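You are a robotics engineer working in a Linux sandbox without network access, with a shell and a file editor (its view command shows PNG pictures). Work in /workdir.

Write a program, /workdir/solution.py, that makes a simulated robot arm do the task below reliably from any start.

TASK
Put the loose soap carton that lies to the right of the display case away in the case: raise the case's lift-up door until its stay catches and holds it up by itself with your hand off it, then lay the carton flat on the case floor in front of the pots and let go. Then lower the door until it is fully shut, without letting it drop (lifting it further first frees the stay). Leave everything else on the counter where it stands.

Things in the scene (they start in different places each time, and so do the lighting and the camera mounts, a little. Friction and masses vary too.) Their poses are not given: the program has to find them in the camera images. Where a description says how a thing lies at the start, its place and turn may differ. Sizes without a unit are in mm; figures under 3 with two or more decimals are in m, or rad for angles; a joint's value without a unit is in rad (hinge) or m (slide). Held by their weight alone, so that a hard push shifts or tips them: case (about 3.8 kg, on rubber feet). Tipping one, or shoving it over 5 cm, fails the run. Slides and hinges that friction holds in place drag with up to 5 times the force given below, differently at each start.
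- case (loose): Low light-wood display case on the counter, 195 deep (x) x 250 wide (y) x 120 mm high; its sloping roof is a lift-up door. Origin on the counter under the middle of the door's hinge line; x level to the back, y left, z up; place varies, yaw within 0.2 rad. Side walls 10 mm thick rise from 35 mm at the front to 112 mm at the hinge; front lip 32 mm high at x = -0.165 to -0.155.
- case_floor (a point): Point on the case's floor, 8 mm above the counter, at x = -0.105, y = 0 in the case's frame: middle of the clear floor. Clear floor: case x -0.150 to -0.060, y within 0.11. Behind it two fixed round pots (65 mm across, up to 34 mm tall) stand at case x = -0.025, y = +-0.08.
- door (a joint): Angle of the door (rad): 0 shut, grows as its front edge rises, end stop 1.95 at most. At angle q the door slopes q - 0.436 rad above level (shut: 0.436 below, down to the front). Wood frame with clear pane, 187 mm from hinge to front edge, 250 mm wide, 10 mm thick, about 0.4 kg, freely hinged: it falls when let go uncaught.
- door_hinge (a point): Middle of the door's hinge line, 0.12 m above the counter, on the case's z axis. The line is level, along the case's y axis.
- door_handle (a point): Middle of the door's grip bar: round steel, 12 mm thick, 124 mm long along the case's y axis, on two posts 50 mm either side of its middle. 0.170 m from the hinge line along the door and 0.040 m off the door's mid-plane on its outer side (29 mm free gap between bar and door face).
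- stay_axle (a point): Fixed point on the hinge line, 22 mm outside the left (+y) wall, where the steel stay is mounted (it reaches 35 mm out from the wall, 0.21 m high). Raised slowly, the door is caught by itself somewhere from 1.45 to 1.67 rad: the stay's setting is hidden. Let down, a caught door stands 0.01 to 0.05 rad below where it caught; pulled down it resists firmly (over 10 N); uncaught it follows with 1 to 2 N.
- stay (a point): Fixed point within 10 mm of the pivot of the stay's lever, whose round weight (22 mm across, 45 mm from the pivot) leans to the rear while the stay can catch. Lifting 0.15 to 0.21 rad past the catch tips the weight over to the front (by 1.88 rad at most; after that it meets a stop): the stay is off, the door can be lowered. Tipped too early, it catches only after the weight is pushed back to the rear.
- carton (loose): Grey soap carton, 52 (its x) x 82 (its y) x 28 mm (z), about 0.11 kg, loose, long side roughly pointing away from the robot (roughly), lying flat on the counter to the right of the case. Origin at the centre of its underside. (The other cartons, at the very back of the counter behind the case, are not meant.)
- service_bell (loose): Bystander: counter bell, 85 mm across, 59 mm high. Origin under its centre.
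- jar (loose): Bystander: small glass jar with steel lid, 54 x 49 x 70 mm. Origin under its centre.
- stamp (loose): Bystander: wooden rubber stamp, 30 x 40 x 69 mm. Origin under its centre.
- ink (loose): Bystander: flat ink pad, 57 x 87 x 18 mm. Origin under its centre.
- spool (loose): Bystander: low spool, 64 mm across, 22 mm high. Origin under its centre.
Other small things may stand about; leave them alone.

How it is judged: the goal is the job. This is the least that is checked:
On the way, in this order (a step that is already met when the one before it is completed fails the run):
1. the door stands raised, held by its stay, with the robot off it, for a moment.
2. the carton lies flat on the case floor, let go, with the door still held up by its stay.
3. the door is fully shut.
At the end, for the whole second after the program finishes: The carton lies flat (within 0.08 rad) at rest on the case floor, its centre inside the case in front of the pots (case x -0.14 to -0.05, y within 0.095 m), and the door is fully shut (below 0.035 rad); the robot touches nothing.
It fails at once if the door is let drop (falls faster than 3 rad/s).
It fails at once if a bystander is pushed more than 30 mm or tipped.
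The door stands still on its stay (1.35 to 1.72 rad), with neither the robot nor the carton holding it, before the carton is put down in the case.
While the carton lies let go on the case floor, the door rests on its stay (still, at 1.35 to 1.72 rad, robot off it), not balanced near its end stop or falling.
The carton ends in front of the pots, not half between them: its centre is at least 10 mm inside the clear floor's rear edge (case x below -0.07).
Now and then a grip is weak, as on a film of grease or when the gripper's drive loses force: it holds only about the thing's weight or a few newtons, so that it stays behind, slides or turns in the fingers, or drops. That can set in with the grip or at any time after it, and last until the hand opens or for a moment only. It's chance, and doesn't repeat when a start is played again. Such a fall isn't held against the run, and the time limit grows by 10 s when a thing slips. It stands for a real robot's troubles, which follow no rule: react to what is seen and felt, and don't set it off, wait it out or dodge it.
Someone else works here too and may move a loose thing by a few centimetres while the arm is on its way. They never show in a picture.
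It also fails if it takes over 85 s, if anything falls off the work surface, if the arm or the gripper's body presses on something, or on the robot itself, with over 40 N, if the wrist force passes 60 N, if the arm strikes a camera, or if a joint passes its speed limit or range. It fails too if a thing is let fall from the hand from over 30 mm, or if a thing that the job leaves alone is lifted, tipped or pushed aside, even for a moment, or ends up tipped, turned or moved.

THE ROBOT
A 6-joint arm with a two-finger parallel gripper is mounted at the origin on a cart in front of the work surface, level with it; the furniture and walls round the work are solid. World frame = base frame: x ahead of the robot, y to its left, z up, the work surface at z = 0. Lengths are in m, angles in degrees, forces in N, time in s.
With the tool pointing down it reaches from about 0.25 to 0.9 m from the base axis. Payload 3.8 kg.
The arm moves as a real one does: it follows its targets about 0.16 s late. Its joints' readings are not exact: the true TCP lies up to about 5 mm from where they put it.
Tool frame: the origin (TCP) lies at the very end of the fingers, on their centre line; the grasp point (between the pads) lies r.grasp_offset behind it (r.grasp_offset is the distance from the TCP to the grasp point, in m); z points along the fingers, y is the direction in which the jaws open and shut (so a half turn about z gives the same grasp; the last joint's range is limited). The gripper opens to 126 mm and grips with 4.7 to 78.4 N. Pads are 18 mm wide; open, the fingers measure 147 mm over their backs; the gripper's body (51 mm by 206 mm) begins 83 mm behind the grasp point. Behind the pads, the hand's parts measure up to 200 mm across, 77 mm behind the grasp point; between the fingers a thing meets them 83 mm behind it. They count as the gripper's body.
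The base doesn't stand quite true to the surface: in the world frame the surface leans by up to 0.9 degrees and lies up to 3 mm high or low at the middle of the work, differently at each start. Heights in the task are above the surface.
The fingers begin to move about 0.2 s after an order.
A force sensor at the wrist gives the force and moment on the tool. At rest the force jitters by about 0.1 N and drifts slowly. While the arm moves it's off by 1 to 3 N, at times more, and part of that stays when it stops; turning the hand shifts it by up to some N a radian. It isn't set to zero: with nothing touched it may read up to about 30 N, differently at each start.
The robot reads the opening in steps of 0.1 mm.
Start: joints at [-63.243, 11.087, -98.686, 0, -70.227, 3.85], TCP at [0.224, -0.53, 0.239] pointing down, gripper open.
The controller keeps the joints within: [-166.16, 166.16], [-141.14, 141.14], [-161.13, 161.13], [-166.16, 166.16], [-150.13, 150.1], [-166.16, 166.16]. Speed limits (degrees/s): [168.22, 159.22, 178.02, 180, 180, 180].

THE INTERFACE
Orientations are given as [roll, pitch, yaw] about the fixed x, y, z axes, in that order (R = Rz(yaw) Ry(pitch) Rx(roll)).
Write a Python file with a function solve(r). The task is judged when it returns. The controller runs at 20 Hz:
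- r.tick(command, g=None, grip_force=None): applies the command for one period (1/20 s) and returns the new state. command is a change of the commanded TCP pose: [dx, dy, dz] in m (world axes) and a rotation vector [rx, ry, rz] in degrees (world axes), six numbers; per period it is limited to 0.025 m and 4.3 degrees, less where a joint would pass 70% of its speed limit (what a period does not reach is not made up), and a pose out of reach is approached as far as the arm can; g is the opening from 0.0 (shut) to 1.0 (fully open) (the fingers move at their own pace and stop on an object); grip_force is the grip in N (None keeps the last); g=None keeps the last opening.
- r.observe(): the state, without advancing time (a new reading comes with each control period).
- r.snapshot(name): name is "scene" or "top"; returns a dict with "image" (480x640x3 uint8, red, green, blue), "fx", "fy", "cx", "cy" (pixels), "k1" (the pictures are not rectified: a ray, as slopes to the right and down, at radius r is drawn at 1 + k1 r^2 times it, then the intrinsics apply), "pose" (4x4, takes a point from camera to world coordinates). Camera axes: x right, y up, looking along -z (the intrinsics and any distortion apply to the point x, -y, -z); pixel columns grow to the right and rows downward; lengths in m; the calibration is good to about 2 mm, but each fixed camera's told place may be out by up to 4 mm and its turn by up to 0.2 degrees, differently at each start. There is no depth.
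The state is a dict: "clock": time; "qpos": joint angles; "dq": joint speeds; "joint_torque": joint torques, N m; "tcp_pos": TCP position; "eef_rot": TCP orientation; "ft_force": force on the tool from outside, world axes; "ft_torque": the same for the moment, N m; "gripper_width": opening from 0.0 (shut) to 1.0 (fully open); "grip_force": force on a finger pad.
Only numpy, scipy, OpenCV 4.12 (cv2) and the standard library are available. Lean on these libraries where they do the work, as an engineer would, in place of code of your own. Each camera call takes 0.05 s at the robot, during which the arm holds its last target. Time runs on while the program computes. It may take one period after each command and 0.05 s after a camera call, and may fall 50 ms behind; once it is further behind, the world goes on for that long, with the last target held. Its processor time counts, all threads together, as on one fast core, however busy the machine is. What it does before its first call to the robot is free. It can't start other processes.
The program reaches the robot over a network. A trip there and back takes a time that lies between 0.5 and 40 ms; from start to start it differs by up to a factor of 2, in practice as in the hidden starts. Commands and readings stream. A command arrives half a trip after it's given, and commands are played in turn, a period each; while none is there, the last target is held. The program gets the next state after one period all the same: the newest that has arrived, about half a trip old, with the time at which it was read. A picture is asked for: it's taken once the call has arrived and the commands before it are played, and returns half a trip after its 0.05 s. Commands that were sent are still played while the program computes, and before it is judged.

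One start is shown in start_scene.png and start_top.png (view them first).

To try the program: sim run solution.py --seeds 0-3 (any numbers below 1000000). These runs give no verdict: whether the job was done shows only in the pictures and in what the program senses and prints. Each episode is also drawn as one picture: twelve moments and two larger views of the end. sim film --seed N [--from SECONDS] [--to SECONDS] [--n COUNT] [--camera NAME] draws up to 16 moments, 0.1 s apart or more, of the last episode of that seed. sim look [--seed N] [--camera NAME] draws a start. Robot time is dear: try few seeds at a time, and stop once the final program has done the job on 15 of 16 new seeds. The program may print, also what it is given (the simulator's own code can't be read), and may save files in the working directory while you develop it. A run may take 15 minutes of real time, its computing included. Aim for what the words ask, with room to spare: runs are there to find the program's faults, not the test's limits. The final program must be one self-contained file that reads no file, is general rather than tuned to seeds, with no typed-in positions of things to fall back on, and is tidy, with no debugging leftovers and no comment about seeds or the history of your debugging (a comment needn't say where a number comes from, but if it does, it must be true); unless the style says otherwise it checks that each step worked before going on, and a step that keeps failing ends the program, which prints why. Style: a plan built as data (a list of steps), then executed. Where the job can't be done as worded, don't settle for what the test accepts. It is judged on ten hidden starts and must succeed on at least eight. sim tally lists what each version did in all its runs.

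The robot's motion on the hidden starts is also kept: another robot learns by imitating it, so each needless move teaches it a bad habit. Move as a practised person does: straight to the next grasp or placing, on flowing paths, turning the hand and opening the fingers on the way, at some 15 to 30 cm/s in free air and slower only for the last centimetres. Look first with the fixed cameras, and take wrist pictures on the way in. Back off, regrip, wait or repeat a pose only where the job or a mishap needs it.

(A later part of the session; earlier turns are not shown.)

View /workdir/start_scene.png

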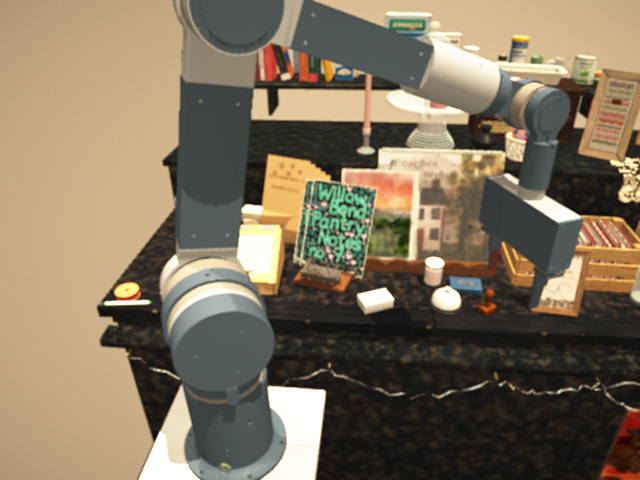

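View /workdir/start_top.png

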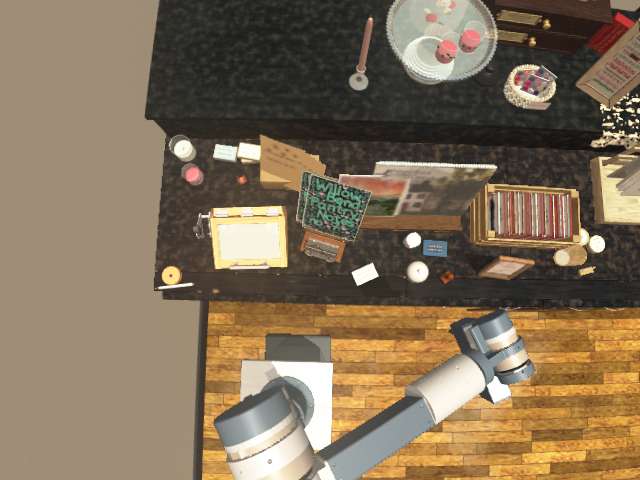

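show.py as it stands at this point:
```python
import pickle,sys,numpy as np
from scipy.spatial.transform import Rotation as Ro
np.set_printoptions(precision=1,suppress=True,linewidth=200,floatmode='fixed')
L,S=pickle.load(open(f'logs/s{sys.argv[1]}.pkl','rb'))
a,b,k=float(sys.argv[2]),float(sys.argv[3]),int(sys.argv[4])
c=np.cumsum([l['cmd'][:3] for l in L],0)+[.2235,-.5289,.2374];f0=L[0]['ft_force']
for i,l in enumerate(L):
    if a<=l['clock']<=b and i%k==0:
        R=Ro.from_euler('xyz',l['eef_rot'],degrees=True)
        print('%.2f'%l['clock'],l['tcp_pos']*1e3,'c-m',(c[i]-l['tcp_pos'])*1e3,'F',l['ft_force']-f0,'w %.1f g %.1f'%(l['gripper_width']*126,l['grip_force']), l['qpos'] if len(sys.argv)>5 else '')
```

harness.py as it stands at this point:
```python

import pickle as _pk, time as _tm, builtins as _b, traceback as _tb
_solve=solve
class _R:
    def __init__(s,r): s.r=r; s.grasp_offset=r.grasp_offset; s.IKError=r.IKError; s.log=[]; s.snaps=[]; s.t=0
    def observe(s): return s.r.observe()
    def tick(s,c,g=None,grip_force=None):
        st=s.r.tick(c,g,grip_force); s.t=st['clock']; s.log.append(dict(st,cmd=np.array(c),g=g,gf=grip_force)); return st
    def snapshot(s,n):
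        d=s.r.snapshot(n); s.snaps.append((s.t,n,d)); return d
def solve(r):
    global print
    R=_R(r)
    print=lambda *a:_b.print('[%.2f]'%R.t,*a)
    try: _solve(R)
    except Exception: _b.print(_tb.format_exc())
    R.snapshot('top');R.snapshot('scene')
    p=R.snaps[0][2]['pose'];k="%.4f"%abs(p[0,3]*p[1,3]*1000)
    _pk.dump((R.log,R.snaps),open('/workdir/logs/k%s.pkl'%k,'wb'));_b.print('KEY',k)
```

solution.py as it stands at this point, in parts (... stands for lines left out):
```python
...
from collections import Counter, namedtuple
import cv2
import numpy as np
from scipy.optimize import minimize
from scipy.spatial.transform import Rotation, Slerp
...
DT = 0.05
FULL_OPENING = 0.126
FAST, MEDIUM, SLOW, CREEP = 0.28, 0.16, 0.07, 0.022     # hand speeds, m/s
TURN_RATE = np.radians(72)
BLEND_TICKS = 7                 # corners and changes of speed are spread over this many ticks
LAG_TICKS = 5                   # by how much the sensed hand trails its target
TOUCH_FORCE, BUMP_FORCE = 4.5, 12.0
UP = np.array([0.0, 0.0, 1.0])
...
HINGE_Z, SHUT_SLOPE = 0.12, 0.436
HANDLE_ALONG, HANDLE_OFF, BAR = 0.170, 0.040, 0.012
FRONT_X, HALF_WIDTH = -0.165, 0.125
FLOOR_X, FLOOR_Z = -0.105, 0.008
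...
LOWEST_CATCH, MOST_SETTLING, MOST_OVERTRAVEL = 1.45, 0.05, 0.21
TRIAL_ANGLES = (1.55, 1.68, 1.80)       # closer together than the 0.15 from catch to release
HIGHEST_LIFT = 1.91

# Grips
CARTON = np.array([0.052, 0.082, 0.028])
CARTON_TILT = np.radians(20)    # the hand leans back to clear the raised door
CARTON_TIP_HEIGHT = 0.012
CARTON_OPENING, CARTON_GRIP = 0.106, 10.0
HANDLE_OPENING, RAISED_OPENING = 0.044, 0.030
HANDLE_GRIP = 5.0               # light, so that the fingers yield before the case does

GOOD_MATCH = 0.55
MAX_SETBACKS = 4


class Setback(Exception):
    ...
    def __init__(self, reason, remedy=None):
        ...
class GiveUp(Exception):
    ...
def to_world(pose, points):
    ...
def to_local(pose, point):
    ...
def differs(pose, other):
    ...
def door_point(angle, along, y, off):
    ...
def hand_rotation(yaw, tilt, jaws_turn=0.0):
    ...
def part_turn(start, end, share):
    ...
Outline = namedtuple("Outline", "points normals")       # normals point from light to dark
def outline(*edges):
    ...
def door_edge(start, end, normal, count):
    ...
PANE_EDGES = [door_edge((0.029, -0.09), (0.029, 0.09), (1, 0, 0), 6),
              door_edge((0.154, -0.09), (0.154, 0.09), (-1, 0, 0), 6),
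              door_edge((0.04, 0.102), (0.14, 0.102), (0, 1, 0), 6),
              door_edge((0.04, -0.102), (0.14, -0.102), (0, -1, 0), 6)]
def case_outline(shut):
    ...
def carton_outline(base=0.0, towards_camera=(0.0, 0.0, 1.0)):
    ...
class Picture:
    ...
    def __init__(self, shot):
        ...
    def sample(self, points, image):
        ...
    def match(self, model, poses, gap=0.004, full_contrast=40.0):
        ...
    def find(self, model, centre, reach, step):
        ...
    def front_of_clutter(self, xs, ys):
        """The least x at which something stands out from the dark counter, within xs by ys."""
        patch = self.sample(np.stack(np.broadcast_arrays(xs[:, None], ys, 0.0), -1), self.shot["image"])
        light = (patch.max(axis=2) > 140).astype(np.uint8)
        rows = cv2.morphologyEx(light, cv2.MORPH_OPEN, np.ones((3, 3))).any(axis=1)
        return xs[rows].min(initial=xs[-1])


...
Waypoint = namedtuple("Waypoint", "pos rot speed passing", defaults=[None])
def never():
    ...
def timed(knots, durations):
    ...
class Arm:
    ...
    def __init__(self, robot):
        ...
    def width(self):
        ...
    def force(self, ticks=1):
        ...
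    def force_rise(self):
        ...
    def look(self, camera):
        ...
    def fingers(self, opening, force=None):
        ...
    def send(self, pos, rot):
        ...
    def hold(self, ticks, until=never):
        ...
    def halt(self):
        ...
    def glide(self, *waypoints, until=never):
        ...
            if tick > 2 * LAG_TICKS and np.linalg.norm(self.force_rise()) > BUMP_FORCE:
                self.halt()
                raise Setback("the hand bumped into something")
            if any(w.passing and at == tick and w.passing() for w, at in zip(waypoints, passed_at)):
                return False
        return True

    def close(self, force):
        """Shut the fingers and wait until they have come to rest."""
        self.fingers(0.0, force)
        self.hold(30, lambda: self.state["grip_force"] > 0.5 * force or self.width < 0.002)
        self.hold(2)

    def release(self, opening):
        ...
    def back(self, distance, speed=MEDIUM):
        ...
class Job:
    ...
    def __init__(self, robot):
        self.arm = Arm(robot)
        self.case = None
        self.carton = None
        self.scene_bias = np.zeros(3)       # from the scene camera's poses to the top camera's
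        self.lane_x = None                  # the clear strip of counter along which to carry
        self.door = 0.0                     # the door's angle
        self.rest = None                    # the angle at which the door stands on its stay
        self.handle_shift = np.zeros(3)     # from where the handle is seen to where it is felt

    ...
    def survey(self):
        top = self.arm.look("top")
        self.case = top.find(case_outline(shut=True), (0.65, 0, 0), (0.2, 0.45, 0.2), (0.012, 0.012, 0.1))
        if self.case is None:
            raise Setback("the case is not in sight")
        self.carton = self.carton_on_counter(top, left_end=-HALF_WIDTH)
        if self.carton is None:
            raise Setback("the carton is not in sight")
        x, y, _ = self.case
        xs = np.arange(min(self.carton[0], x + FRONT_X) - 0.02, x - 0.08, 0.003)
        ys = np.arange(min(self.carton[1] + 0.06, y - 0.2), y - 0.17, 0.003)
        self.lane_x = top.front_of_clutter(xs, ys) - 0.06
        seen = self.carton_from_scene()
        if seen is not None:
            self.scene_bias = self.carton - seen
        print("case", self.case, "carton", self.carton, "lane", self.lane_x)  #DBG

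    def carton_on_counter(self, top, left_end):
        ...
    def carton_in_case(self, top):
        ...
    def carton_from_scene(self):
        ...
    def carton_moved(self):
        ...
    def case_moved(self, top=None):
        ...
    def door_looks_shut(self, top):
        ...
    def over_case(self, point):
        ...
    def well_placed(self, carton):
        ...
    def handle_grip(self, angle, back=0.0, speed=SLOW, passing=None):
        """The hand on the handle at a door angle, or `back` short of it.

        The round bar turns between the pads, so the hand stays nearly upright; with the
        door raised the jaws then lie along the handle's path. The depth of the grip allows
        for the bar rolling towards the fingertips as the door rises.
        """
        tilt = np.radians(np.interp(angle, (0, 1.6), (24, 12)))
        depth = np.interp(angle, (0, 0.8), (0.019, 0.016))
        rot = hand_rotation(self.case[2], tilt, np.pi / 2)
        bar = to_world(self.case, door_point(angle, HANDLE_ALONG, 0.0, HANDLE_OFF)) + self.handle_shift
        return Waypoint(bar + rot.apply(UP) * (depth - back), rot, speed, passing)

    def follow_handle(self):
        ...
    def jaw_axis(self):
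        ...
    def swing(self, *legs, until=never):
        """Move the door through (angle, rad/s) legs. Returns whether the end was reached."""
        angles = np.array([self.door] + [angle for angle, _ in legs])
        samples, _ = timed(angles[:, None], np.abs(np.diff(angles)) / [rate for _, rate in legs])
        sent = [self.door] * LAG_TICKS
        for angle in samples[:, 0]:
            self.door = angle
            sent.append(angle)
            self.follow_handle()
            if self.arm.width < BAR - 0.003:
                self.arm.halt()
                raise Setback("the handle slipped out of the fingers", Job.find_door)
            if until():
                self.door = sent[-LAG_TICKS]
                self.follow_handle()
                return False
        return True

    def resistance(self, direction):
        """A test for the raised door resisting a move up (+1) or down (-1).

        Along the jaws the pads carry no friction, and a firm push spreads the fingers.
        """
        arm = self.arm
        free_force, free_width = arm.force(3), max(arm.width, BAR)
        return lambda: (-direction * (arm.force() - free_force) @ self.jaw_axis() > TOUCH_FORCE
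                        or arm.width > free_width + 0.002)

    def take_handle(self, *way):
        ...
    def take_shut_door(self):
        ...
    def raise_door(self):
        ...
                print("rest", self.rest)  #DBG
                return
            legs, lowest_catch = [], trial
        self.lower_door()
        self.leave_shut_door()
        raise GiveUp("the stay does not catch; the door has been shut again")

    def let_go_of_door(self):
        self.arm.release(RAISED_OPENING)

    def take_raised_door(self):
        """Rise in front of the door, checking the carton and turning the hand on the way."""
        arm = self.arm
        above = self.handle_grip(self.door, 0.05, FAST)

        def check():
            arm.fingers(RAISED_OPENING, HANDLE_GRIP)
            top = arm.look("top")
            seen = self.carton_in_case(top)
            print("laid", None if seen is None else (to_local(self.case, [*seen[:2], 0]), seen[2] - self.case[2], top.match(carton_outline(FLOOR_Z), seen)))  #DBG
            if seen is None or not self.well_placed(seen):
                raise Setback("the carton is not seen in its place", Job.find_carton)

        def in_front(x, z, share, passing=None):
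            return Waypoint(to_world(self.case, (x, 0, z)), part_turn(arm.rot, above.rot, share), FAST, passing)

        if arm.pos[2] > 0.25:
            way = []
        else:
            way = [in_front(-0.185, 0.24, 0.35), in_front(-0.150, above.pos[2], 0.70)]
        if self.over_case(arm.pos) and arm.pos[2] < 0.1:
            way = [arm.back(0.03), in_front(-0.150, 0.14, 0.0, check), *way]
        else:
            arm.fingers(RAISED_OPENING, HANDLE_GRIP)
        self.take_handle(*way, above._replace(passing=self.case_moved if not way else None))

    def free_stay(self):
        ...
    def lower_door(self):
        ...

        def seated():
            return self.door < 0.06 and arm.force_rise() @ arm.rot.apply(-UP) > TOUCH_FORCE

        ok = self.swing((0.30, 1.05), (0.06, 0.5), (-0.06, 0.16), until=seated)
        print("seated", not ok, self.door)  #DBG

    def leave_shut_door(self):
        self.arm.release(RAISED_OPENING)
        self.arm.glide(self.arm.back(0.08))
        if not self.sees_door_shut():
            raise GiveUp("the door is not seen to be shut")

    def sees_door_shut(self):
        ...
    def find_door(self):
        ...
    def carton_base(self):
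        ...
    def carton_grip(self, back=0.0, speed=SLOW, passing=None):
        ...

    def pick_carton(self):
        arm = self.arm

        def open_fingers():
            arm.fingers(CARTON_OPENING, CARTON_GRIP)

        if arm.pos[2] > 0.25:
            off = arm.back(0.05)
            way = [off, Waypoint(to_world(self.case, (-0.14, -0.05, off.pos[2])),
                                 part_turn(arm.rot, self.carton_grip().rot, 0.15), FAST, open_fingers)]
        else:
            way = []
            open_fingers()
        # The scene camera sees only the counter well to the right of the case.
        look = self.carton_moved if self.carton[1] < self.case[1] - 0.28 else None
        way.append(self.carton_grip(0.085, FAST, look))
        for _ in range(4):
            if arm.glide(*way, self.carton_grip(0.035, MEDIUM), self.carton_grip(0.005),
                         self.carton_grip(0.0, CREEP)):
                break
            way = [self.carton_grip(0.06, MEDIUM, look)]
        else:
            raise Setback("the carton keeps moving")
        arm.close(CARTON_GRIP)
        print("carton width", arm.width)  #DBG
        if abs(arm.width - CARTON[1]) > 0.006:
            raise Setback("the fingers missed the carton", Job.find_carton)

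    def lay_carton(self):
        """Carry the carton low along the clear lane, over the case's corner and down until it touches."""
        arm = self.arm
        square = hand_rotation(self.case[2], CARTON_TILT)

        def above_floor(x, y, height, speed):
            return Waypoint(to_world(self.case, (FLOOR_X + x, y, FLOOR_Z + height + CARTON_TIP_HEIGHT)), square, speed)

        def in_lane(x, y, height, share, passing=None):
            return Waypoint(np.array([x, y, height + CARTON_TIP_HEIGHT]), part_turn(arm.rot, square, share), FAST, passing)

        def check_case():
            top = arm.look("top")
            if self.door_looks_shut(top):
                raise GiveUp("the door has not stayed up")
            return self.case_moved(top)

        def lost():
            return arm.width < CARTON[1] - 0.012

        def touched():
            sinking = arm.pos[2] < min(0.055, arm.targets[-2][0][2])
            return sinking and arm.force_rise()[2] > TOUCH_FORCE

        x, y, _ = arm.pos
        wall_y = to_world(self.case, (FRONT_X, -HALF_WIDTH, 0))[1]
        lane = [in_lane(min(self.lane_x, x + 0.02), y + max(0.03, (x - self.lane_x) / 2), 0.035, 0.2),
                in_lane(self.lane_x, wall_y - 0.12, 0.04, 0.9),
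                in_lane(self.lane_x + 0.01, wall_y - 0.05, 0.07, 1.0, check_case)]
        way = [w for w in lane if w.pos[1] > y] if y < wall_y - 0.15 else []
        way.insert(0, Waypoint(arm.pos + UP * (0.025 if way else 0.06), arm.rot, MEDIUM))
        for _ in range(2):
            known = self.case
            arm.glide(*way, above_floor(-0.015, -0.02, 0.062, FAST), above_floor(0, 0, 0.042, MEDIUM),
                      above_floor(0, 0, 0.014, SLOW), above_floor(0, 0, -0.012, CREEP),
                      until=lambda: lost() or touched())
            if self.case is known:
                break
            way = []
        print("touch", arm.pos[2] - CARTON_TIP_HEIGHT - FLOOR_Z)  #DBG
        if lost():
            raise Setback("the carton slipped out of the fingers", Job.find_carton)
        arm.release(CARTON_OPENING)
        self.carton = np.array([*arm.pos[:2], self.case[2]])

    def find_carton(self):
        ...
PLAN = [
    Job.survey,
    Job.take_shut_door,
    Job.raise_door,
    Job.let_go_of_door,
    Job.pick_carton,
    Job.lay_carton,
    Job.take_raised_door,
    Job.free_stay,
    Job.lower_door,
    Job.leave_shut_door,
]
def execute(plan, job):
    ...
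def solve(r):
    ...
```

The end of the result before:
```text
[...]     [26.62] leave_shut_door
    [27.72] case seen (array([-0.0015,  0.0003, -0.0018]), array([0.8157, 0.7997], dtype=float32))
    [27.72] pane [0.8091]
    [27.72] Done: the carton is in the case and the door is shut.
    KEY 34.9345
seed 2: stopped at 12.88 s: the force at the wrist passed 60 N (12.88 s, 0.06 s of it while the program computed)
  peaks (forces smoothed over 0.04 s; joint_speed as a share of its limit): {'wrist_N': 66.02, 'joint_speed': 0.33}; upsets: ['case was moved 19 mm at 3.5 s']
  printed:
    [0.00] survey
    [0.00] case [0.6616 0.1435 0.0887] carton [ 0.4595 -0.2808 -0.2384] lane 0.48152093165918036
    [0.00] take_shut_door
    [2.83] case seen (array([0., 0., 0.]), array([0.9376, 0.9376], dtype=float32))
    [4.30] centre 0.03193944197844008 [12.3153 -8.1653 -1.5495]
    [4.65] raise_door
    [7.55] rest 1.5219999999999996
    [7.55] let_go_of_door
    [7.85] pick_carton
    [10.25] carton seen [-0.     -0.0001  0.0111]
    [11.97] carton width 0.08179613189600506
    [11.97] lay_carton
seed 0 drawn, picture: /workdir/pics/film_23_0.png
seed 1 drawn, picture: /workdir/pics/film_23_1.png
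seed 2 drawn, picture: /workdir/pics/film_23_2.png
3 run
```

```bash
cd /workdir; python3 show.py 0 21 23.5 1; sim film --seed 2 --from 2.6 --to 4.8 --n 12 --camera top;  sim film --seed 2 --from 12.2 --to 12.88 --n 6 --camera scene; ls -t pics | head -3
```

```text
21.04 [596.1 127.3 324.8] c-m [ 22.4   0.5 -16.5] F [-2.7 -6.1  0.3] w 30.0 g 0.0 
21.09 [603.9 127.3 321.4] c-m [ 15.7   0.4 -17.3] F [ 0.6 -6.2 -0.0] w 30.0 g 0.0 
21.14 [608.2 126.9 316.9] c-m [ 12.1   0.9 -16.5] F [-1.9 -5.1  0.3] w 30.0 g 0.0 
21.19 [611.6 126.8 312.2] c-m [  9.5   1.0 -15.2] F [-1.1 -6.6  0.7] w 30.0 g 0.0 
21.24 [614.3 126.9 308.1] c-m [  7.4   0.9 -14.6] F [-1.0 -6.6 -0.6] w 30.0 g 0.0 
21.29 [617.0 127.3 305.4] c-m [  5.5   0.6 -15.3] F [-2.3 -5.3 -1.0] w 30.0 g 0.0 
21.34 [619.5 127.7 303.3] c-m [  3.7   0.1 -16.6] F [-1.9 -6.6  0.5] w 30.0 g 0.0 
21.39 [621.4 128.1 300.6] c-m [  2.5  -0.2 -17.1] F [-2.6 -5.6 -0.1] w 30.0 g 0.0 
21.44 [622.6 128.2 297.1] c-m [  1.9  -0.3 -16.3] F [-2.9 -6.3  0.8] w 30.0 g 0.0 
21.49 [623.2 128.1 292.9] c-m [  1.7  -0.2 -14.2] F [-3.2 -6.3 -0.6] w 30.0 g 0.0 
21.54 [623.5 128.0 288.6] c-m [  1.7  -0.1 -11.3] F [-3.5 -5.9  0.4] w 30.0 g 0.0 
21.59 [623.8 127.8 284.7] c-m [ 1.5  0.1 -8.1] F [-2.7 -5.8 -0.8] w 30.0 g 0.0 
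21.64 [624.1 127.7 281.7] c-m [ 1.3  0.2 -5.3] F [-2.2 -5.4 -0.7] w 30.0 g 0.0 
21.69 [624.4 127.6 279.5] c-m [ 1.0  0.2 -3.1] F [-2.8 -6.0 -0.3] w 30.0 g 0.0 
21.74 [624.8 127.6 278.2] c-m [ 0.6  0.3 -1.8] F [-2.3 -6.2 -0.6] w 30.0 g 0.0 
21.79 [625.0 127.7 277.7] c-m [ 0.4  0.2 -1.3] F [-2.3 -5.8 -0.3] w 30.0 g 0.0 
21.84 [625.3 127.7 277.6] c-m [ 0.1  0.2 -1.2] F [-1.9 -6.1  0.0] w 30.0 g 0.0 
21.89 [625.4 127.7 277.7] c-m [-0.0  0.2 -1.3] F [-2.5 -6.2 -0.3] w 28.4 g 0.0 
21.94 [625.5 127.8 277.7] c-m [-0.1  0.1 -1.3] F [-2.3 -6.0 -0.0] w 20.9 g 0.0 
21.99 [625.9 127.9 277.9] c-m [-0.5  0.0 -1.5] F [ 1.3 -8.1  2.8] w 11.6 g 7.9 
22.04 [626.2 127.9 278.0] c-m [-0.8 -0.0 -1.5] F [ 0.6 -8.9  2.8] w 11.7 g 5.0 
22.09 [626.2 127.8 278.0] c-m [-0.8  0.1 -1.6] F [ 0.7 -6.4  2.3] w 11.7 g 5.0 
22.14 [626.2 127.8 278.0] c-m [-0.6  0.1 -1.5] F [ 0.8 -6.0  2.3] w 11.7 g 5.0 
22.19 [626.2 127.8 278.0] c-m [ 0.0  0.1 -1.4] F [ 0.7 -5.9  2.1] w 11.7 g 5.0 
22.24 [626.2 127.8 278.0] c-m [ 1.2  0.2 -1.2] F [ 0.6 -6.0  2.0] w 11.7 g 5.0 
22.29 [626.3 127.8 277.9] c-m [ 3.0  0.2 -0.9] F [ 0.2 -6.3  3.6] w 11.7 g 5.0 
22.34 [626.4 127.6 277.7] c-m [ 5.2  0.4 -0.3] F [ 0.0 -4.0  9.2] w 11.6 g 5.0 
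22.39 [626.5 127.4 276.6] c-m [8.0 0.7 1.1] F [-0.8 -4.3  6.0] w 11.2 g 4.5 
22.44 [627.4 127.2 275.9] c-m [10.1  1.0  2.2] F [-2.7 -3.9  7.3] w 10.9 g 4.8 
22.49 [629.4 127.1 275.8] c-m [11.2  1.1  2.6] F [-5.9 -4.4  8.0] w 10.9 g 5.0 
22.54 [632.3 127.2 276.1] c-m [-3.0  0.8  0.9] F [-5.0 -4.4  6.7] w 10.9 g 5.0 
22.59 [635.4 127.3 276.5] c-m [-5.8  0.7  0.6] F [-3.7 -4.8  6.4] w 10.9 g 5.0 
22.64 [636.2 127.4 276.5] c-m [-5.5  0.7  0.8] F [-5.1 -5.2  7.1] w 10.9 g 5.0 
22.69 [635.6 127.2 276.0] c-m [-3.3  0.9  1.4] F [-4.4 -4.3  9.1] w 10.9 g 5.0 
22.74 [634.6 126.9 275.3] c-m [-0.3  1.2  2.4] F [-4.4 -3.8  9.2] w 10.9 g 5.0 
22.79 [634.1 126.7 274.9] c-m [2.1 1.4 3.1] F [-4.1 -4.3  8.0] w 10.9 g 5.0 
22.84 [634.1 126.7 274.9] c-m [3.8 1.4 3.2] F [-3.9 -4.3  7.6] w 10.9 g 5.0 
22.89 [634.1 126.8 274.9] c-m [4.8 1.4 3.3] F [-4.1 -4.2  6.0] w 10.9 g 5.0 
22.94 [634.7 126.9 275.1] c-m [4.6 1.3 3.1] F [-3.4 -6.1  1.3] w 10.9 g 5.0 
22.99 [635.2 126.8 275.2] c-m [3.9 1.4 3.0] F [-4.2 -4.2 -2.1] w 10.9 g 5.0 
23.04 [636.2 126.8 275.5] c-m [2.4 1.4 2.7] F [-3.0 -4.3 -5.8] w 10.9 g 5.0 
23.09 [637.2 126.8 275.7] c-m [0.6 1.4 2.4] F [-2.4 -4.4 -8.6] w 10.9 g 5.0 
23.14 [637.6 126.8 275.8] c-m [-1.2  1.3  2.1] F [ -2.1  -4.1 -10.1] w 10.9 g 5.0 
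23.19 [637.6 126.8 276.0] c-m [-2.9  1.3  1.8] F [-2.0 -5.0 -9.3] w 10.9 g 5.0 
23.24 [637.6 126.8 276.0] c-m [-4.9  1.3  1.6] F [-2.1 -5.1 -9.1] w 10.9 g 5.0 
23.29 [637.6 126.8 276.0] c-m [-7.1  1.2  1.3] F [-1.9 -4.7 -9.1] w 10.9 g 5.0 
23.34 [637.5 126.7 276.2] c-m [-9.0  1.2  0.7] F [-0.9 -4.8 -9.5] w 10.9 g 5.0 
23.39 [636.3 126.4 276.6] c-m [-10.0   1.5  -0.0] F [-1.3 -2.4 -9.0] w 10.9 g 5.0 
23.44 [634.1 125.8 276.8] c-m [-10.0   2.0  -0.6] F [-1.9  0.7 -8.1] w 10.9 g 5.2 
23.49 [631.2 125.0 276.9] c-m [-9.2  2.8 -1.1] F [-1.7  2.9 -8.0] w 11.0 g 5.5 
picture: /workdir/pics/part_0_2.png
picture: /workdir/pics/part_1_2.png
part_1_2.png
part_0_2.png
film_23_2.png
```

View /workdir/pics/part_0_2.png

View /workdir/pics/part_1_2.png

```bash
cd /workdir; python3 show.py 0 4.3 8 2;python3 show.py 1 22.5 27.5 2; cat > v2.py <<'E'
from work import *
import pickle
T=[]
for s in range(16):
    d=pickle.load(open(f'data/s{s}.pkl','rb'));P=Picture(d['top'])
    xs=np.arange(.66,.36,-.001);ys=np.arange(.05,-.30,-.001)
    im=P.sample(np.stack(np.broadcast_arrays(xs[:,None],ys[None],0.),-1),d['top']['image'])[...,::-1].copy()
    for x in(.5,.45,.4): cv2.line(im,(0,int((.66-x)*1e3)),(40,int((.66-x)*1e3)),(0,255,255))
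    T.append(im)
cv2.imwrite('pics/o.png',np.vstack([np.hstack(T[i:i+4]) for i in range(0,16,4)]))
E
python3 v2.py
```

View /workdir/pics/o.png

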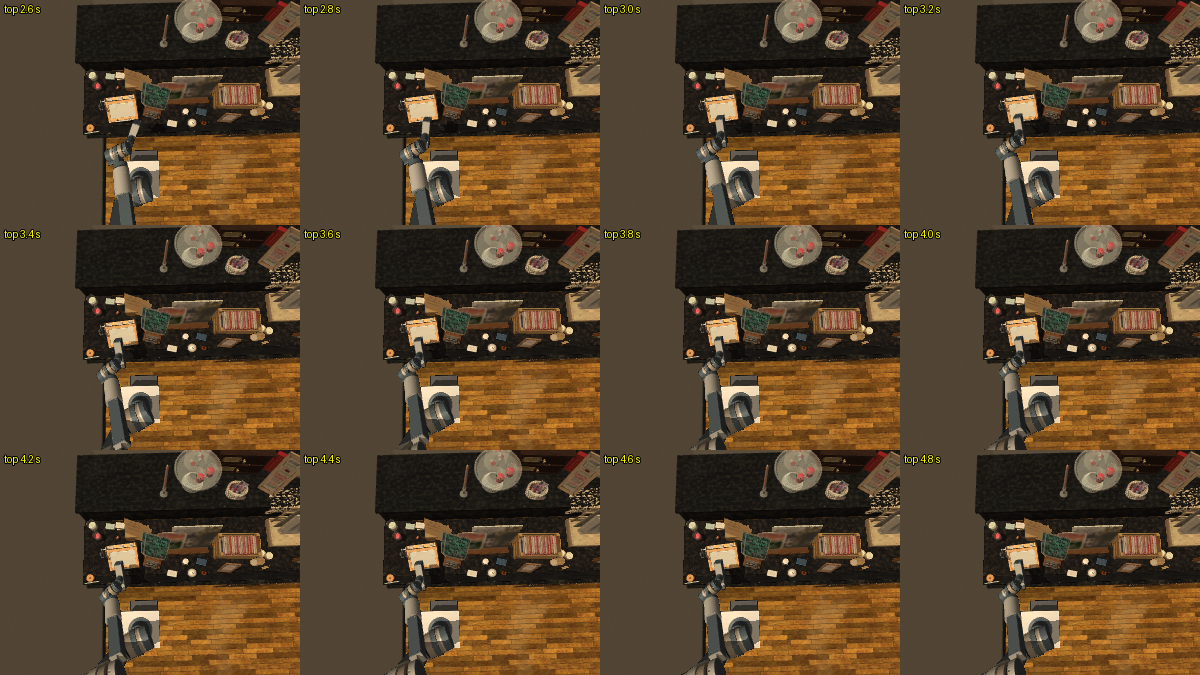

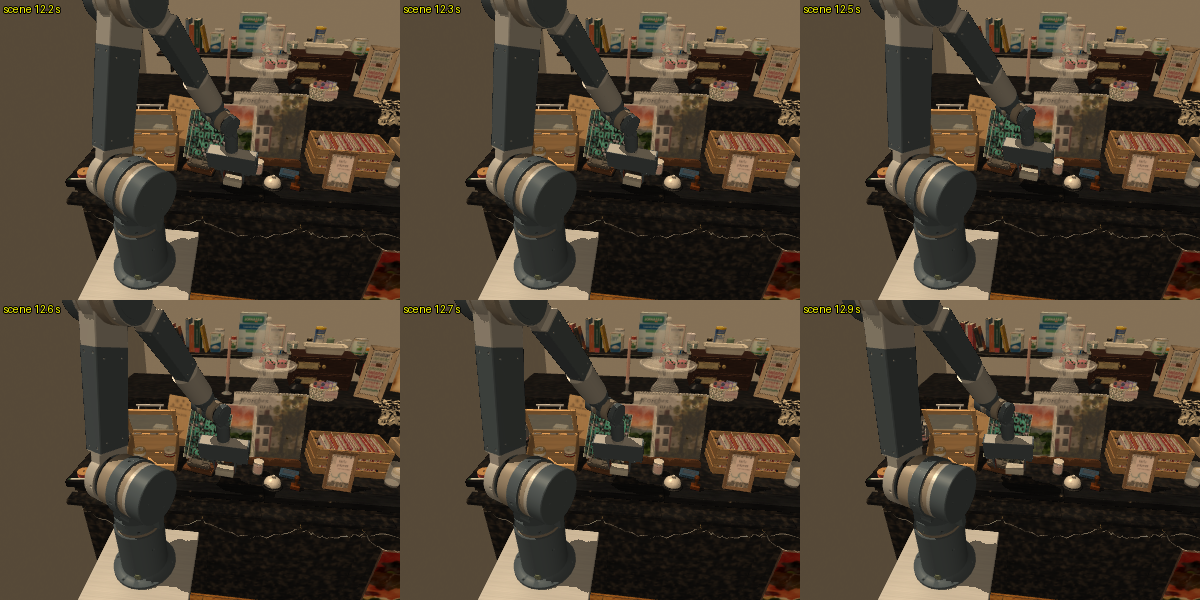

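```text
4.31 [489.1 124.1  68.4] c-m [-0.4  0.7 -1.3] F [-2.1 -6.2 -1.0] w 14.2 g 0.0 
4.41 [489.0 124.0  68.3] c-m [-0.3  0.8 -1.2] F [-5.8 -5.1 -0.7] w 10.9 g 5.0 
4.51 [489.0 124.0  68.3] c-m [-0.3  0.8 -0.9] F [-5.9 -5.4 -1.0] w 10.9 g 5.0 
4.61 [489.0 124.0  68.3] c-m [-0.9  0.8  1.7] F [-6.1 -5.2 -0.8] w 10.9 g 5.0 
4.71 [489.0 124.1  68.4] c-m [-2.3  0.7  8.9] F [-7.1 -7.0 -1.6] w 10.9 g 5.0 
4.81 [488.3 123.8  70.5] c-m [-3.3  0.9 19.7] F [-1.5  0.2 -3.8] w 10.9 g 5.0 
4.91 [486.9 122.3  78.8] c-m [-2.6  2.5 28.4] F [-3.3  1.5 -3.9] w 10.9 g 5.0 
5.01 [485.3 120.9  92.2] c-m [-0.1  3.8 33.4] F [-5.6 -0.3 -3.8] w 10.9 g 5.0 
5.11 [484.5 120.8 109.1] c-m [ 3.6  4.0 34.8] F [-10.2  -5.9  -4.6] w 10.9 g 5.0 
5.21 [485.3 121.4 127.3] c-m [ 7.6  3.5 34.5] F [ -7.0 -16.5  -3.7] w 11.0 g 5.1 
5.31 [488.2 121.8 145.3] c-m [11.4  3.3 33.7] F [-10.8 -15.5  -2.6] w 11.2 g 4.9 
5.41 [493.2 122.1 162.9] c-m [14.7  3.2 32.6] F [-14.4 -10.8  -1.7] w 11.6 g 4.7 
5.51 [500.4 122.4 180.5] c-m [17.5  3.1 30.2] F [-14.5 -14.7   2.4] w 12.7 g 4.8 
5.61 [510.2 122.9 199.9] c-m [19.5  2.8 24.7] F [-11.8 -11.6   3.0] w 11.7 g 4.9 
5.71 [522.2 123.8 217.3] c-m [20.5  2.2 19.9] F [ -7.2 -13.1   2.5] w 11.7 g 5.0 
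5.81 [534.5 124.2 231.4] c-m [22.3  2.1 16.8] F [ -7.9 -10.9   3.2] w 11.7 g 5.0 
5.91 [548.0 124.7 243.7] c-m [22.1  1.9 12.9] F [-6.4 -9.8  2.7] w 11.7 g 5.0 
6.01 [562.3 125.2 254.4] c-m [18.2  1.7  7.7] F [-5.8 -7.4  3.6] w 11.7 g 5.0 
6.11 [575.3 125.5 262.2] c-m [13.1  1.5  3.3] F [-5.2 -7.3  2.8] w 11.7 g 5.0 
6.21 [585.3 125.8 267.1] c-m [10.3  1.4  1.3] F [-6.0 -7.2  1.9] w 11.7 g 5.0 
6.31 [592.3 126.0 270.0] c-m [10.6  1.4  0.9] F [-6.2 -7.9  1.4] w 11.7 g 5.0 
6.41 [598.7 126.2 272.0] c-m [11.1  1.3  0.9] F [-6.2 -7.4  4.1] w 11.7 g 5.0 
6.51 [605.9 126.5 274.1] c-m [8.5 1.2 0.1] F [-7.3 -8.4  4.4] w 11.7 g 5.0 
6.61 [612.5 126.7 275.6] c-m [ 3.6  1.0 -1.1] F [-5.1 -7.3  4.8] w 11.7 g 5.0 
6.71 [616.6 126.8 276.5] c-m [-0.5  0.9 -1.9] F [-4.0 -6.8  5.2] w 11.7 g 5.0 
6.81 [618.0 126.8 276.7] c-m [-2.7  0.9 -2.4] F [-4.4 -7.0  4.8] w 11.7 g 5.0 
6.91 [618.1 126.8 276.7] c-m [-4.6  0.8 -2.8] F [-4.8 -6.5  4.6] w 11.7 g 5.0 
7.01 [618.1 126.8 276.7] c-m [-7.2  0.8 -3.5] F [-4.5 -6.8  4.9] w 11.7 g 5.0 
7.11 [617.1 126.5 275.9] c-m [-8.8  1.0 -3.4] F [-4.7 -3.3  7.7] w 11.6 g 5.0 
7.21 [613.5 125.5 274.0] c-m [-7.9  2.0 -2.2] F [-4.5 -2.0  4.3] w 11.2 g 4.5 
7.31 [610.7 124.8 272.6] c-m [-7.8  2.6 -1.7] F [-3.6  0.7  3.5] w 11.0 g 4.8 
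7.41 [607.5 124.3 271.6] c-m [-7.1  3.0 -1.5] F [-3.9  1.2  1.7] w 11.0 g 4.9 
7.51 [604.5 124.4 270.6] c-m [-6.7  2.9 -1.5] F [-3.5 -2.0  0.8] w 10.9 g 4.9 
7.61 [601.4 124.6 269.6] c-m [-6.2  2.6 -1.3] F [-2.9 -9.4  0.2] w 10.9 g 5.0 
7.71 [597.8 124.6 268.5] c-m [-5.3  2.5 -1.2] F [-2.0 -9.7 -2.7] w 10.9 g 5.1 
7.81 [594.3 124.7 267.5] c-m [-4.3  2.4 -1.2] F [  0.0 -12.9  -7.0] w 10.9 g 5.3 
7.91 [591.3 124.8 266.4] c-m [-3.9  2.3 -1.2] F [ -0.6 -13.1  -5.8] w 11.0 g 5.4 
22.52 [597.3 208.1 272.8] c-m [ 2.7  3.1 -0.9] F [5.1 3.9 3.9] w 11.8 g 5.0 
22.62 [597.7 208.3 273.3] c-m [ 3.9  3.2 -0.9] F [ 6.6  1.7 -6.8] w 11.8 g 5.0 
22.72 [599.5 209.0 274.0] c-m [ 6.2  3.2 -0.5] F [ 3.0 -3.0 -5.4] w 11.7 g 5.0 
22.82 [601.3 209.7 274.5] c-m [10.0  3.6  0.3] F [-0.6 -4.6 -3.2] w 11.7 g 5.0 
22.92 [605.0 211.0 275.7] c-m [12.1  3.3  0.3] F [-1.7 -4.5 -2.5] w 11.7 g 5.0 
23.02 [611.0 212.1 277.4] c-m [12.0  3.3 -0.4] F [-3.1 -0.9 -2.3] w 11.7 g 5.0 
23.12 [617.5 213.3 279.0] c-m [11.5  3.2 -1.2] F [-3.9 -1.1 -1.6] w 11.7 g 5.0 
23.22 [623.8 214.6 280.1] c-m [-7.1 -0.4 -4.1] F [-0.5 -0.7  1.7] w 11.7 g 5.0 
23.32 [622.9 214.4 279.4] c-m [-7.8 -0.4 -3.8] F [-4.4  4.0  9.2] w 11.7 g 5.0 
23.42 [618.3 213.0 277.6] c-m [-5.1  0.6 -2.3] F [-5.6  8.5  7.3] w 11.7 g 5.0 
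23.52 [615.4 212.0 276.7] c-m [-3.3  1.5 -1.7] F [-5.3 10.5  5.5] w 11.7 g 5.0 
23.62 [613.8 211.3 276.3] c-m [-2.3  2.0 -1.4] F [-5.8 11.3  4.9] w 11.7 g 5.0 
23.72 [613.0 211.0 276.0] c-m [-3.6  2.0 -1.6] F [-6.1 12.0  4.6] w 11.7 g 5.0 
23.82 [612.1 210.6 275.7] c-m [-6.3  1.7 -2.2] F [-5.4 11.0  5.0] w 11.7 g 5.0 
23.92 [609.6 210.2 275.0] c-m [-7.8  1.4 -2.6] F [-5.5  8.1  6.0] w 11.7 g 5.0 
24.02 [605.5 209.6 273.8] c-m [-7.7  1.2 -2.6] F [-4.7  7.3  4.8] w 11.7 g 5.0 
24.12 [601.0 209.0 272.3] c-m [-7.3  1.1 -2.5] F [-4.2  1.2  4.8] w 11.7 g 5.0 
24.22 [596.7 208.3 270.9] c-m [-6.9  1.1 -2.5] F [-3.9  1.7  2.6] w 11.7 g 5.0 
24.32 [592.2 207.7 269.3] c-m [-5.6  1.2 -2.1] F [-1.5 -2.1 -0.4] w 11.7 g 5.0 
24.42 [588.2 207.2 267.9] c-m [-3.3  1.3 -1.4] F [-1.1 -2.5 -3.0] w 11.7 g 5.0 
24.52 [585.2 206.8 266.8] c-m [-0.7  1.7 -0.4] F [-0.5 -2.3 -3.9] w 11.7 g 5.0 
24.62 [583.9 206.6 266.3] c-m [-1.7  1.4 -0.9] F [-1.1 -2.3 -3.7] w 11.7 g 5.0 
24.72 [583.3 206.5 266.0] c-m [-9.2  0.0 -4.4] F [-0.8 -2.1 -1.9] w 11.7 g 5.0 
24.82 [579.9 206.0 264.4] c-m [-19.3  -1.9 -10.2] F [-1.4 -1.3  0.3] w 11.7 g 5.0 
24.92 [570.7 204.6 259.6] c-m [-24.7  -3.2 -15.6] F [-2.0  0.1 -0.2] w 11.7 g 5.0 
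25.02 [556.6 202.3 251.1] c-m [-24.2  -3.4 -18.9] F [-1.9 -0.1 -0.6] w 11.7 g 5.0 
25.12 [541.7 199.7 240.5] c-m [-21.7  -3.0 -21.4] F [-0.6  1.1 -0.6] w 11.7 g 5.0 
25.22 [528.4 197.4 228.5] c-m [-19.3  -2.6 -23.8] F [-1.0  1.9 -1.6] w 11.7 g 5.0 
25.32 [516.6 195.3 215.2] c-m [-16.7  -2.2 -26.3] F [-2.1  1.8 -0.1] w 11.7 g 5.0 
25.42 [506.3 193.5 200.5] c-m [-13.9  -1.8 -28.3] F [-4.0  3.8  0.3] w 11.7 g 5.0 
25.52 [497.7 192.0 184.5] c-m [-11.1  -1.4 -29.9] F [-3.9  4.0 -3.0] w 11.7 g 5.0 
25.62 [490.8 190.8 167.9] c-m [ -8.1  -0.9 -30.8] F [-3.1  4.8 -2.2] w 11.7 g 5.0 
25.72 [486.3 190.1 153.2] c-m [ -5.5  -0.5 -31.3] F [-3.7  1.9 -2.3] w 11.7 g 5.0 
25.82 [483.2 189.6 137.9] c-m [ -3.0  -0.1 -27.4] F [-5.0  5.4 -1.6] w 11.7 g 5.0 
25.92 [481.4 189.3 123.8] c-m [ -1.1   0.2 -22.4] F [-2.6  5.2 -1.6] w 11.7 g 5.0 
26.02 [480.9 189.2 112.7] c-m [ -0.2   0.4 -20.2] F [-4.2  4.8 -0.7] w 11.7 g 5.0 
26.12 [481.2 189.3 103.6] c-m [  0.3   0.5 -19.3] F [-5.5  4.8 -2.2] w 11.7 g 5.0 
26.22 [481.9 189.4  94.9] c-m [  0.6   0.5 -16.9] F [-4.4  4.9 -1.9] w 11.7 g 5.0 
26.32 [482.7 189.7  87.0] c-m [  0.4   0.3 -13.0] F [-1.3  2.8 -1.9] w 11.7 g 5.0 
26.42 [483.5 190.1  80.4] c-m [ 0.2  0.0 -9.2] F [ 3.6 -3.5 -1.5] w 11.8 g 5.0 
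26.52 [484.2 190.6  76.1] c-m [ 0.1 -0.4 -7.8] F [ 4.9 -4.0 -1.0] w 11.8 g 5.0 
26.62 [485.1 191.7  73.7] c-m [-1.7 -1.7 -1.2] F [-4.9  2.3  7.4] w 11.7 g 5.0 
26.72 [485.4 192.2  72.6] c-m [-2.0 -2.1 -0.1] F [-0.5  2.5  9.2] w 11.8 g 5.0 
26.82 [485.3 192.2  72.6] c-m [-1.9 -2.2 -0.0] F [ 2.7 -0.3 10.0] w 11.8 g 5.1 
26.92 [483.8 191.3  71.6] c-m [-0.4 -1.2  0.9] F [-2.8  4.4  1.1] w 22.5 g 0.0 
27.02 [482.6 190.3  71.0] c-m [-0.1 -0.4  3.6] F [-2.9  4.0  0.1] w 29.1 g 0.0 
27.12 [481.8 189.6  72.0] c-m [-2.5 -0.3  9.9] F [-3.2  3.8  0.1] w 29.9 g 0.0 
27.22 [480.4 187.9  76.4] c-m [-6.4  0.4 18.0] F [-2.5  4.1 -0.1] w 30.0 g 0.0 
27.32 [477.7 186.3  86.7] c-m [-10.1   0.9  22.5] F [-2.6  3.6  0.5] w 30.0 g 0.0 
27.42 [473.7 186.0 101.4] c-m [-12.4   0.0  22.3] F [-2.7  3.9  1.1] w 30.0 g 0.0
```

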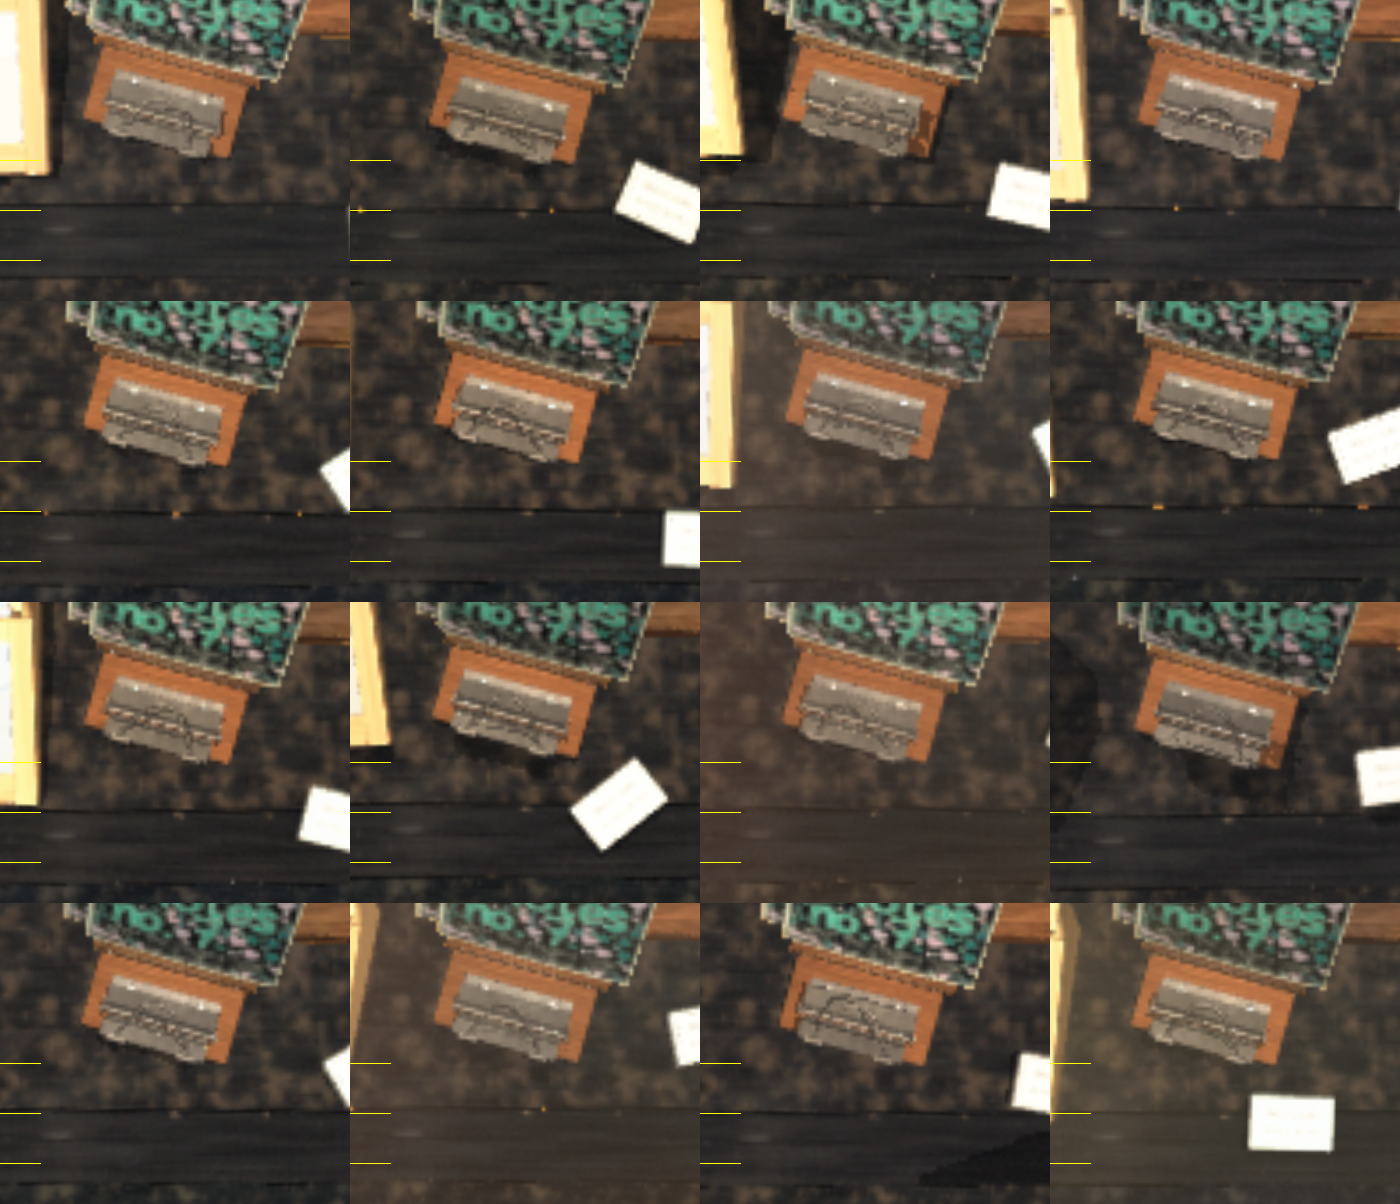

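```bash
cd /workdir; python3 - <<'E'
s=open('work.py').read()
def rep(a,b):
    global s
    assert s.count(a)==1,(s.count(a),a)
    s=s.replace(a,b)
def block(a,b,new):
    global s
    i=s.index(a);j=s.index(b,i);s=s[:i]+new+s[j:]
rep('''        light = (patch.max(axis=2) > 140).astype(np.uint8)
        rows = cv2.morphologyEx(light, cv2.MORPH_OPEN, np.ones((3, 3))).any(axis=1)
''','''        brightness = cv2.blur(patch.max(axis=2), (5, 5))
        rows = (brightness > np.percentile(brightness, 30) + 48).any(axis=1)
''')
rep("top.front_of_clutter(xs, ys) - 0.06","top.front_of_clutter(xs, ys) - 0.068")
rep("HANDLE_OPENING, RAISED_OPENING = 0.044, 0.030","HANDLE_OPENING, RAISED_OPENING = 0.085, 0.032")
rep("0.106, 10.0","0.110, 10.0")
rep("(0.019, 0.016)","(0.018, 0.015)")
rep("self.arm.width < BAR - 0.003","self.arm.width < BAR / 2")
rep('''        self.handle_shift = np.zeros(3)     # from''','''        self.extra_lift = 0.0               # added when the stay has not come off
        self.unloaded_force = None          # the sensor's reading just before the handle was gripped
        self.handle_shift = np.zeros(3)     # from''')
rep('''    def close(self, force):''','''    def approach(self, way, last_stretch):
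        """Glide along `way` and `last_stretch()`, aiming anew when a look finds the target moved."""
        if self.glide(*way, *last_stretch()):
            return
        for _ in range(3):
            if self.glide(*last_stretch()):
                return
        raise Setback("the target keeps moving")

    def close(self, force):''')
block("    def resistance(","    def let_go_of_door",'''    def resists(self, direction, free_force, limit):
        """Whether the raised door resists a move up (+1) or down (-1).

        Along the jaws the pads carry no friction, and a firm push spreads the fingers.
        """
        push = -direction * (self.arm.force() - free_force) @ self.jaw_axis()
        return push > limit or self.arm.width > BAR + 0.003

    def take_handle(self, way, last_stretch):
        """Come in along the fingers, close on the bar and centre the hand on it."""
        arm = self.arm
        arm.approach(way, last_stretch)
        opening = arm.width
        arm.fingers(0.0, HANDLE_GRIP)
        arm.hold(3)
        self.unloaded_force = arm.force(3)
        arm.close(HANDLE_GRIP)
        # An off-centre bar stops one finger early and so keeps both apart.
        for _ in range(3):
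            if not BAR + 0.002 < arm.width < opening - 0.002:
                break
            side = np.sign((arm.force() - self.unloaded_force) @ self.jaw_axis())
            print("centre", arm.width, arm.force() - self.unloaded_force)  #DBG
            self.handle_shift = self.handle_shift + self.jaw_axis() * side * (arm.width - BAR) / 2
            for _ in range(LAG_TICKS + 2):
                self.follow_handle()
        if not BAR / 2 < arm.width < BAR + 0.003:
            arm.release(opening)
            raise Setback("the fingers missed the handle")

    def take_shut_door(self):
        self.door, self.handle_shift = 0.0, np.zeros(3)
        self.arm.fingers(HANDLE_OPENING, HANDLE_GRIP)
        self.take_handle([self.handle_grip(0.0, 0.085, FAST)],
                         lambda: [self.handle_grip(0.0, 0.035, MEDIUM, self.case_moved),
                                  self.handle_grip(0.0, 0.0, SLOW, self.case_moved)])

    def stay_holds(self, lowest_catch):
        """Ease the door down as far as a caught door could settle, and feel whether it stops."""
        free_force = self.arm.force(3)

        def held():
            return self.resists(-1, free_force, 5.5)

        for _ in range(3):
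            if self.swing((lowest_catch - MOST_SETTLING - 0.035, 0.16), until=held) and not self.arm.hold(3, held):
                return False
            # The sensor is truer at rest: the resistance must last.
            self.arm.hold(3)
            print("probe", self.door, (self.arm.force() - free_force) @ self.jaw_axis(), self.arm.width)  #DBG
            if held():
                break
        return True

    def raise_door(self):
        """Raise the door in stages until the stay has caught."""
        legs, lowest_catch = [(0.08, 0.5), (1.30, 1.05)], LOWEST_CATCH - 0.02
        for trial in TRIAL_ANGLES:
            self.swing(*legs, (trial, 0.45))
            if self.stay_holds(lowest_catch):
                self.rest = self.door = self.door + 0.012     # takes the pull off the stay
                self.follow_handle()
                print("rest", self.rest)  #DBG
                return
            legs, lowest_catch = [], trial
        self.swing((0.30, 1.05), (0.0, 0.3))
        self.leave_shut_door()
        raise GiveUp("the stay does not catch; the door has been shut again")

''')
block("        if arm.pos[2] > 0.25:\n            way = []","    def leave_shut_door",'''        way = [in_front(-0.185, 0.24, 0.35), in_front(-0.150, above.pos[2], 0.70)] if arm.pos[2] < 0.22 else []
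        if arm.pos[2] < 0.1:
            way = [arm.back(0.03), in_front(-0.150, 0.14, 0.0, check), *way]
        else:
            arm.fingers(RAISED_OPENING, HANDLE_GRIP)
        self.take_handle([*way, above], lambda: [self.handle_grip(self.door, 0.035, MEDIUM, self.case_moved),
                                                 self.handle_grip(self.door)])

    def free_stay(self):
        """Lift the door far enough to tip the stay's weight over, or until it meets the stop."""
        highest = min(self.rest + MOST_SETTLING + MOST_OVERTRAVEL + 0.03, HIGHEST_LIFT) + self.extra_lift
        ok = self.swing((highest, 0.35), until=lambda: self.resists(+1, self.unloaded_force, 9.0))
        print("lifted", ok, self.door)  #DBG

    def lower_door(self):
        """Lower the door, gently past where the stay held it, until it is felt to sit on the case."""
        arm = self.arm

        def stopped():
            if self.rest - 0.10 < self.door < self.rest + 0.03:
                return self.resists(-1, self.unloaded_force, 6.0)
            return self.door < 0.06 and arm.force_rise() @ arm.rot.apply(-UP) > TOUCH_FORCE

        ok = self.swing((self.rest + 0.02, 0.6), (self.rest - 0.09, 0.25), (0.30, 1.05), (0.06, 0.5), (-0.06, 0.16),
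                   until=stopped)
        print("seated", not ok, self.door)  #DBG
        if self.door > self.rest / 2:
            raise Setback("the stay still holds the door", Job.lift_further)

    def lift_further(self):
        """Remedy for a stay that has not come off."""
        self.extra_lift += 0.04
        return Job.free_stay

''')
block("        way.append(self.carton_grip(0.085","        arm.close(CARTON_GRIP)",'''        arm.approach([*way, self.carton_grip(0.085, FAST)],
                     lambda: [self.carton_grip(0.032, MEDIUM, look), self.carton_grip(0.005),
                              self.carton_grip(0.0, CREEP, look)])
''')
rep("0.035, 0.2),","0.035, 0.35),")
rep("        self.arm.release(RAISED_OPENING)\n        self.arm.glide(self.arm.back(0.08))","        self.arm.release(RAISED_OPENING)\n        self.arm.glide(self.arm.back(0.08))")
open('work.py','w').write(s)
h=open('harness.py').read()
h=h.replace("""    except Exception: _b.print(_tb.format_exc())
    R.snapshot('top');R.snapshot('scene')
""","""    except BaseException: _b.print(_tb.format_exc()[-900:])
    else: R.snapshot('top');R.snapshot('scene')
""")
open('harness.py','w').write(h)
E
cat > tl.py <<'E'
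from work import *
import pickle
for s in range(16):
    d=pickle.load(open(f'data/s{s}.pkl','rb'))
    class R:
        def observe(s): return d['s']
        def snapshot(s,n): return d[n]
    Job(R()).survey()
E
python3 tl.py
```

```text
case [0.65187309 0.12844098 0.02237589] carton [ 0.43182289 -0.34048694  0.09425954] lane 0.43382288706776934
case [0.64514067 0.21940636 0.17971779] carton [ 0.45626631 -0.25990845 -0.42588938] lane 0.4312663142026251
case [0.66160973 0.14353009 0.08870735] carton [ 0.45952093 -0.28080683 -0.23836134] lane 0.4405209316591803
case [0.62418594 0.13951409 0.03663087] carton [ 0.46715234 -0.34203199 -0.18230073] lane 0.43418594023512863
case [0.6661613  0.1963096  0.07811928] carton [ 0.49129187 -0.31442976  0.56304847] lane 0.4272918724101136
case [ 0.62484653  0.16986251 -0.04700449] carton [ 0.41984379 -0.30264298 -0.03891715] lane 0.43084378856759203
case [ 0.64879331  0.13017063 -0.0543298 ] carton [ 0.52349156 -0.3255135   0.48314385] lane 0.4377933076724166
case [0.62525176 0.17904034 0.0674449 ] carton [ 0.51379083 -0.27139507  0.34934636] lane 0.4352517638769395
case [ 0.62690722  0.13328803 -0.0048148 ] carton [ 0.43834911 -0.29140609 -0.24646354] lane 0.431349114091835
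case [0.67102355 0.14908494 0.10929823] carton [ 0.4559246  -0.21600813  0.67098224] lane 0.4429245963877794
case [0.62603671 0.22017103 0.13437897] carton [ 0.52102798 -0.34036972 -0.48027754] lane 0.43303671111313297
case [0.62899855 0.19746658 0.02058095] carton [ 0.48542755 -0.29666762  0.1287938 ] lane 0.42999855467335973
case [ 0.62181997  0.1901693  -0.06491672] carton [ 0.49606247 -0.31779149  0.534918  ] lane 0.43181997147951295
case [ 0.64783954  0.1473232  -0.20130396] carton [ 0.5290266  -0.31028494  0.19858006] lane 0.4368395432905195
case [ 0.63344368  0.21800847 -0.08685975] carton [ 0.47400005 -0.30327868 -0.16726046] lane 0.43144367596345473
case [ 0.6235479   0.14528255 -0.13276352] carton [ 0.43815594 -0.18969926 -0.03064611] lane 0.4401559378543954
```

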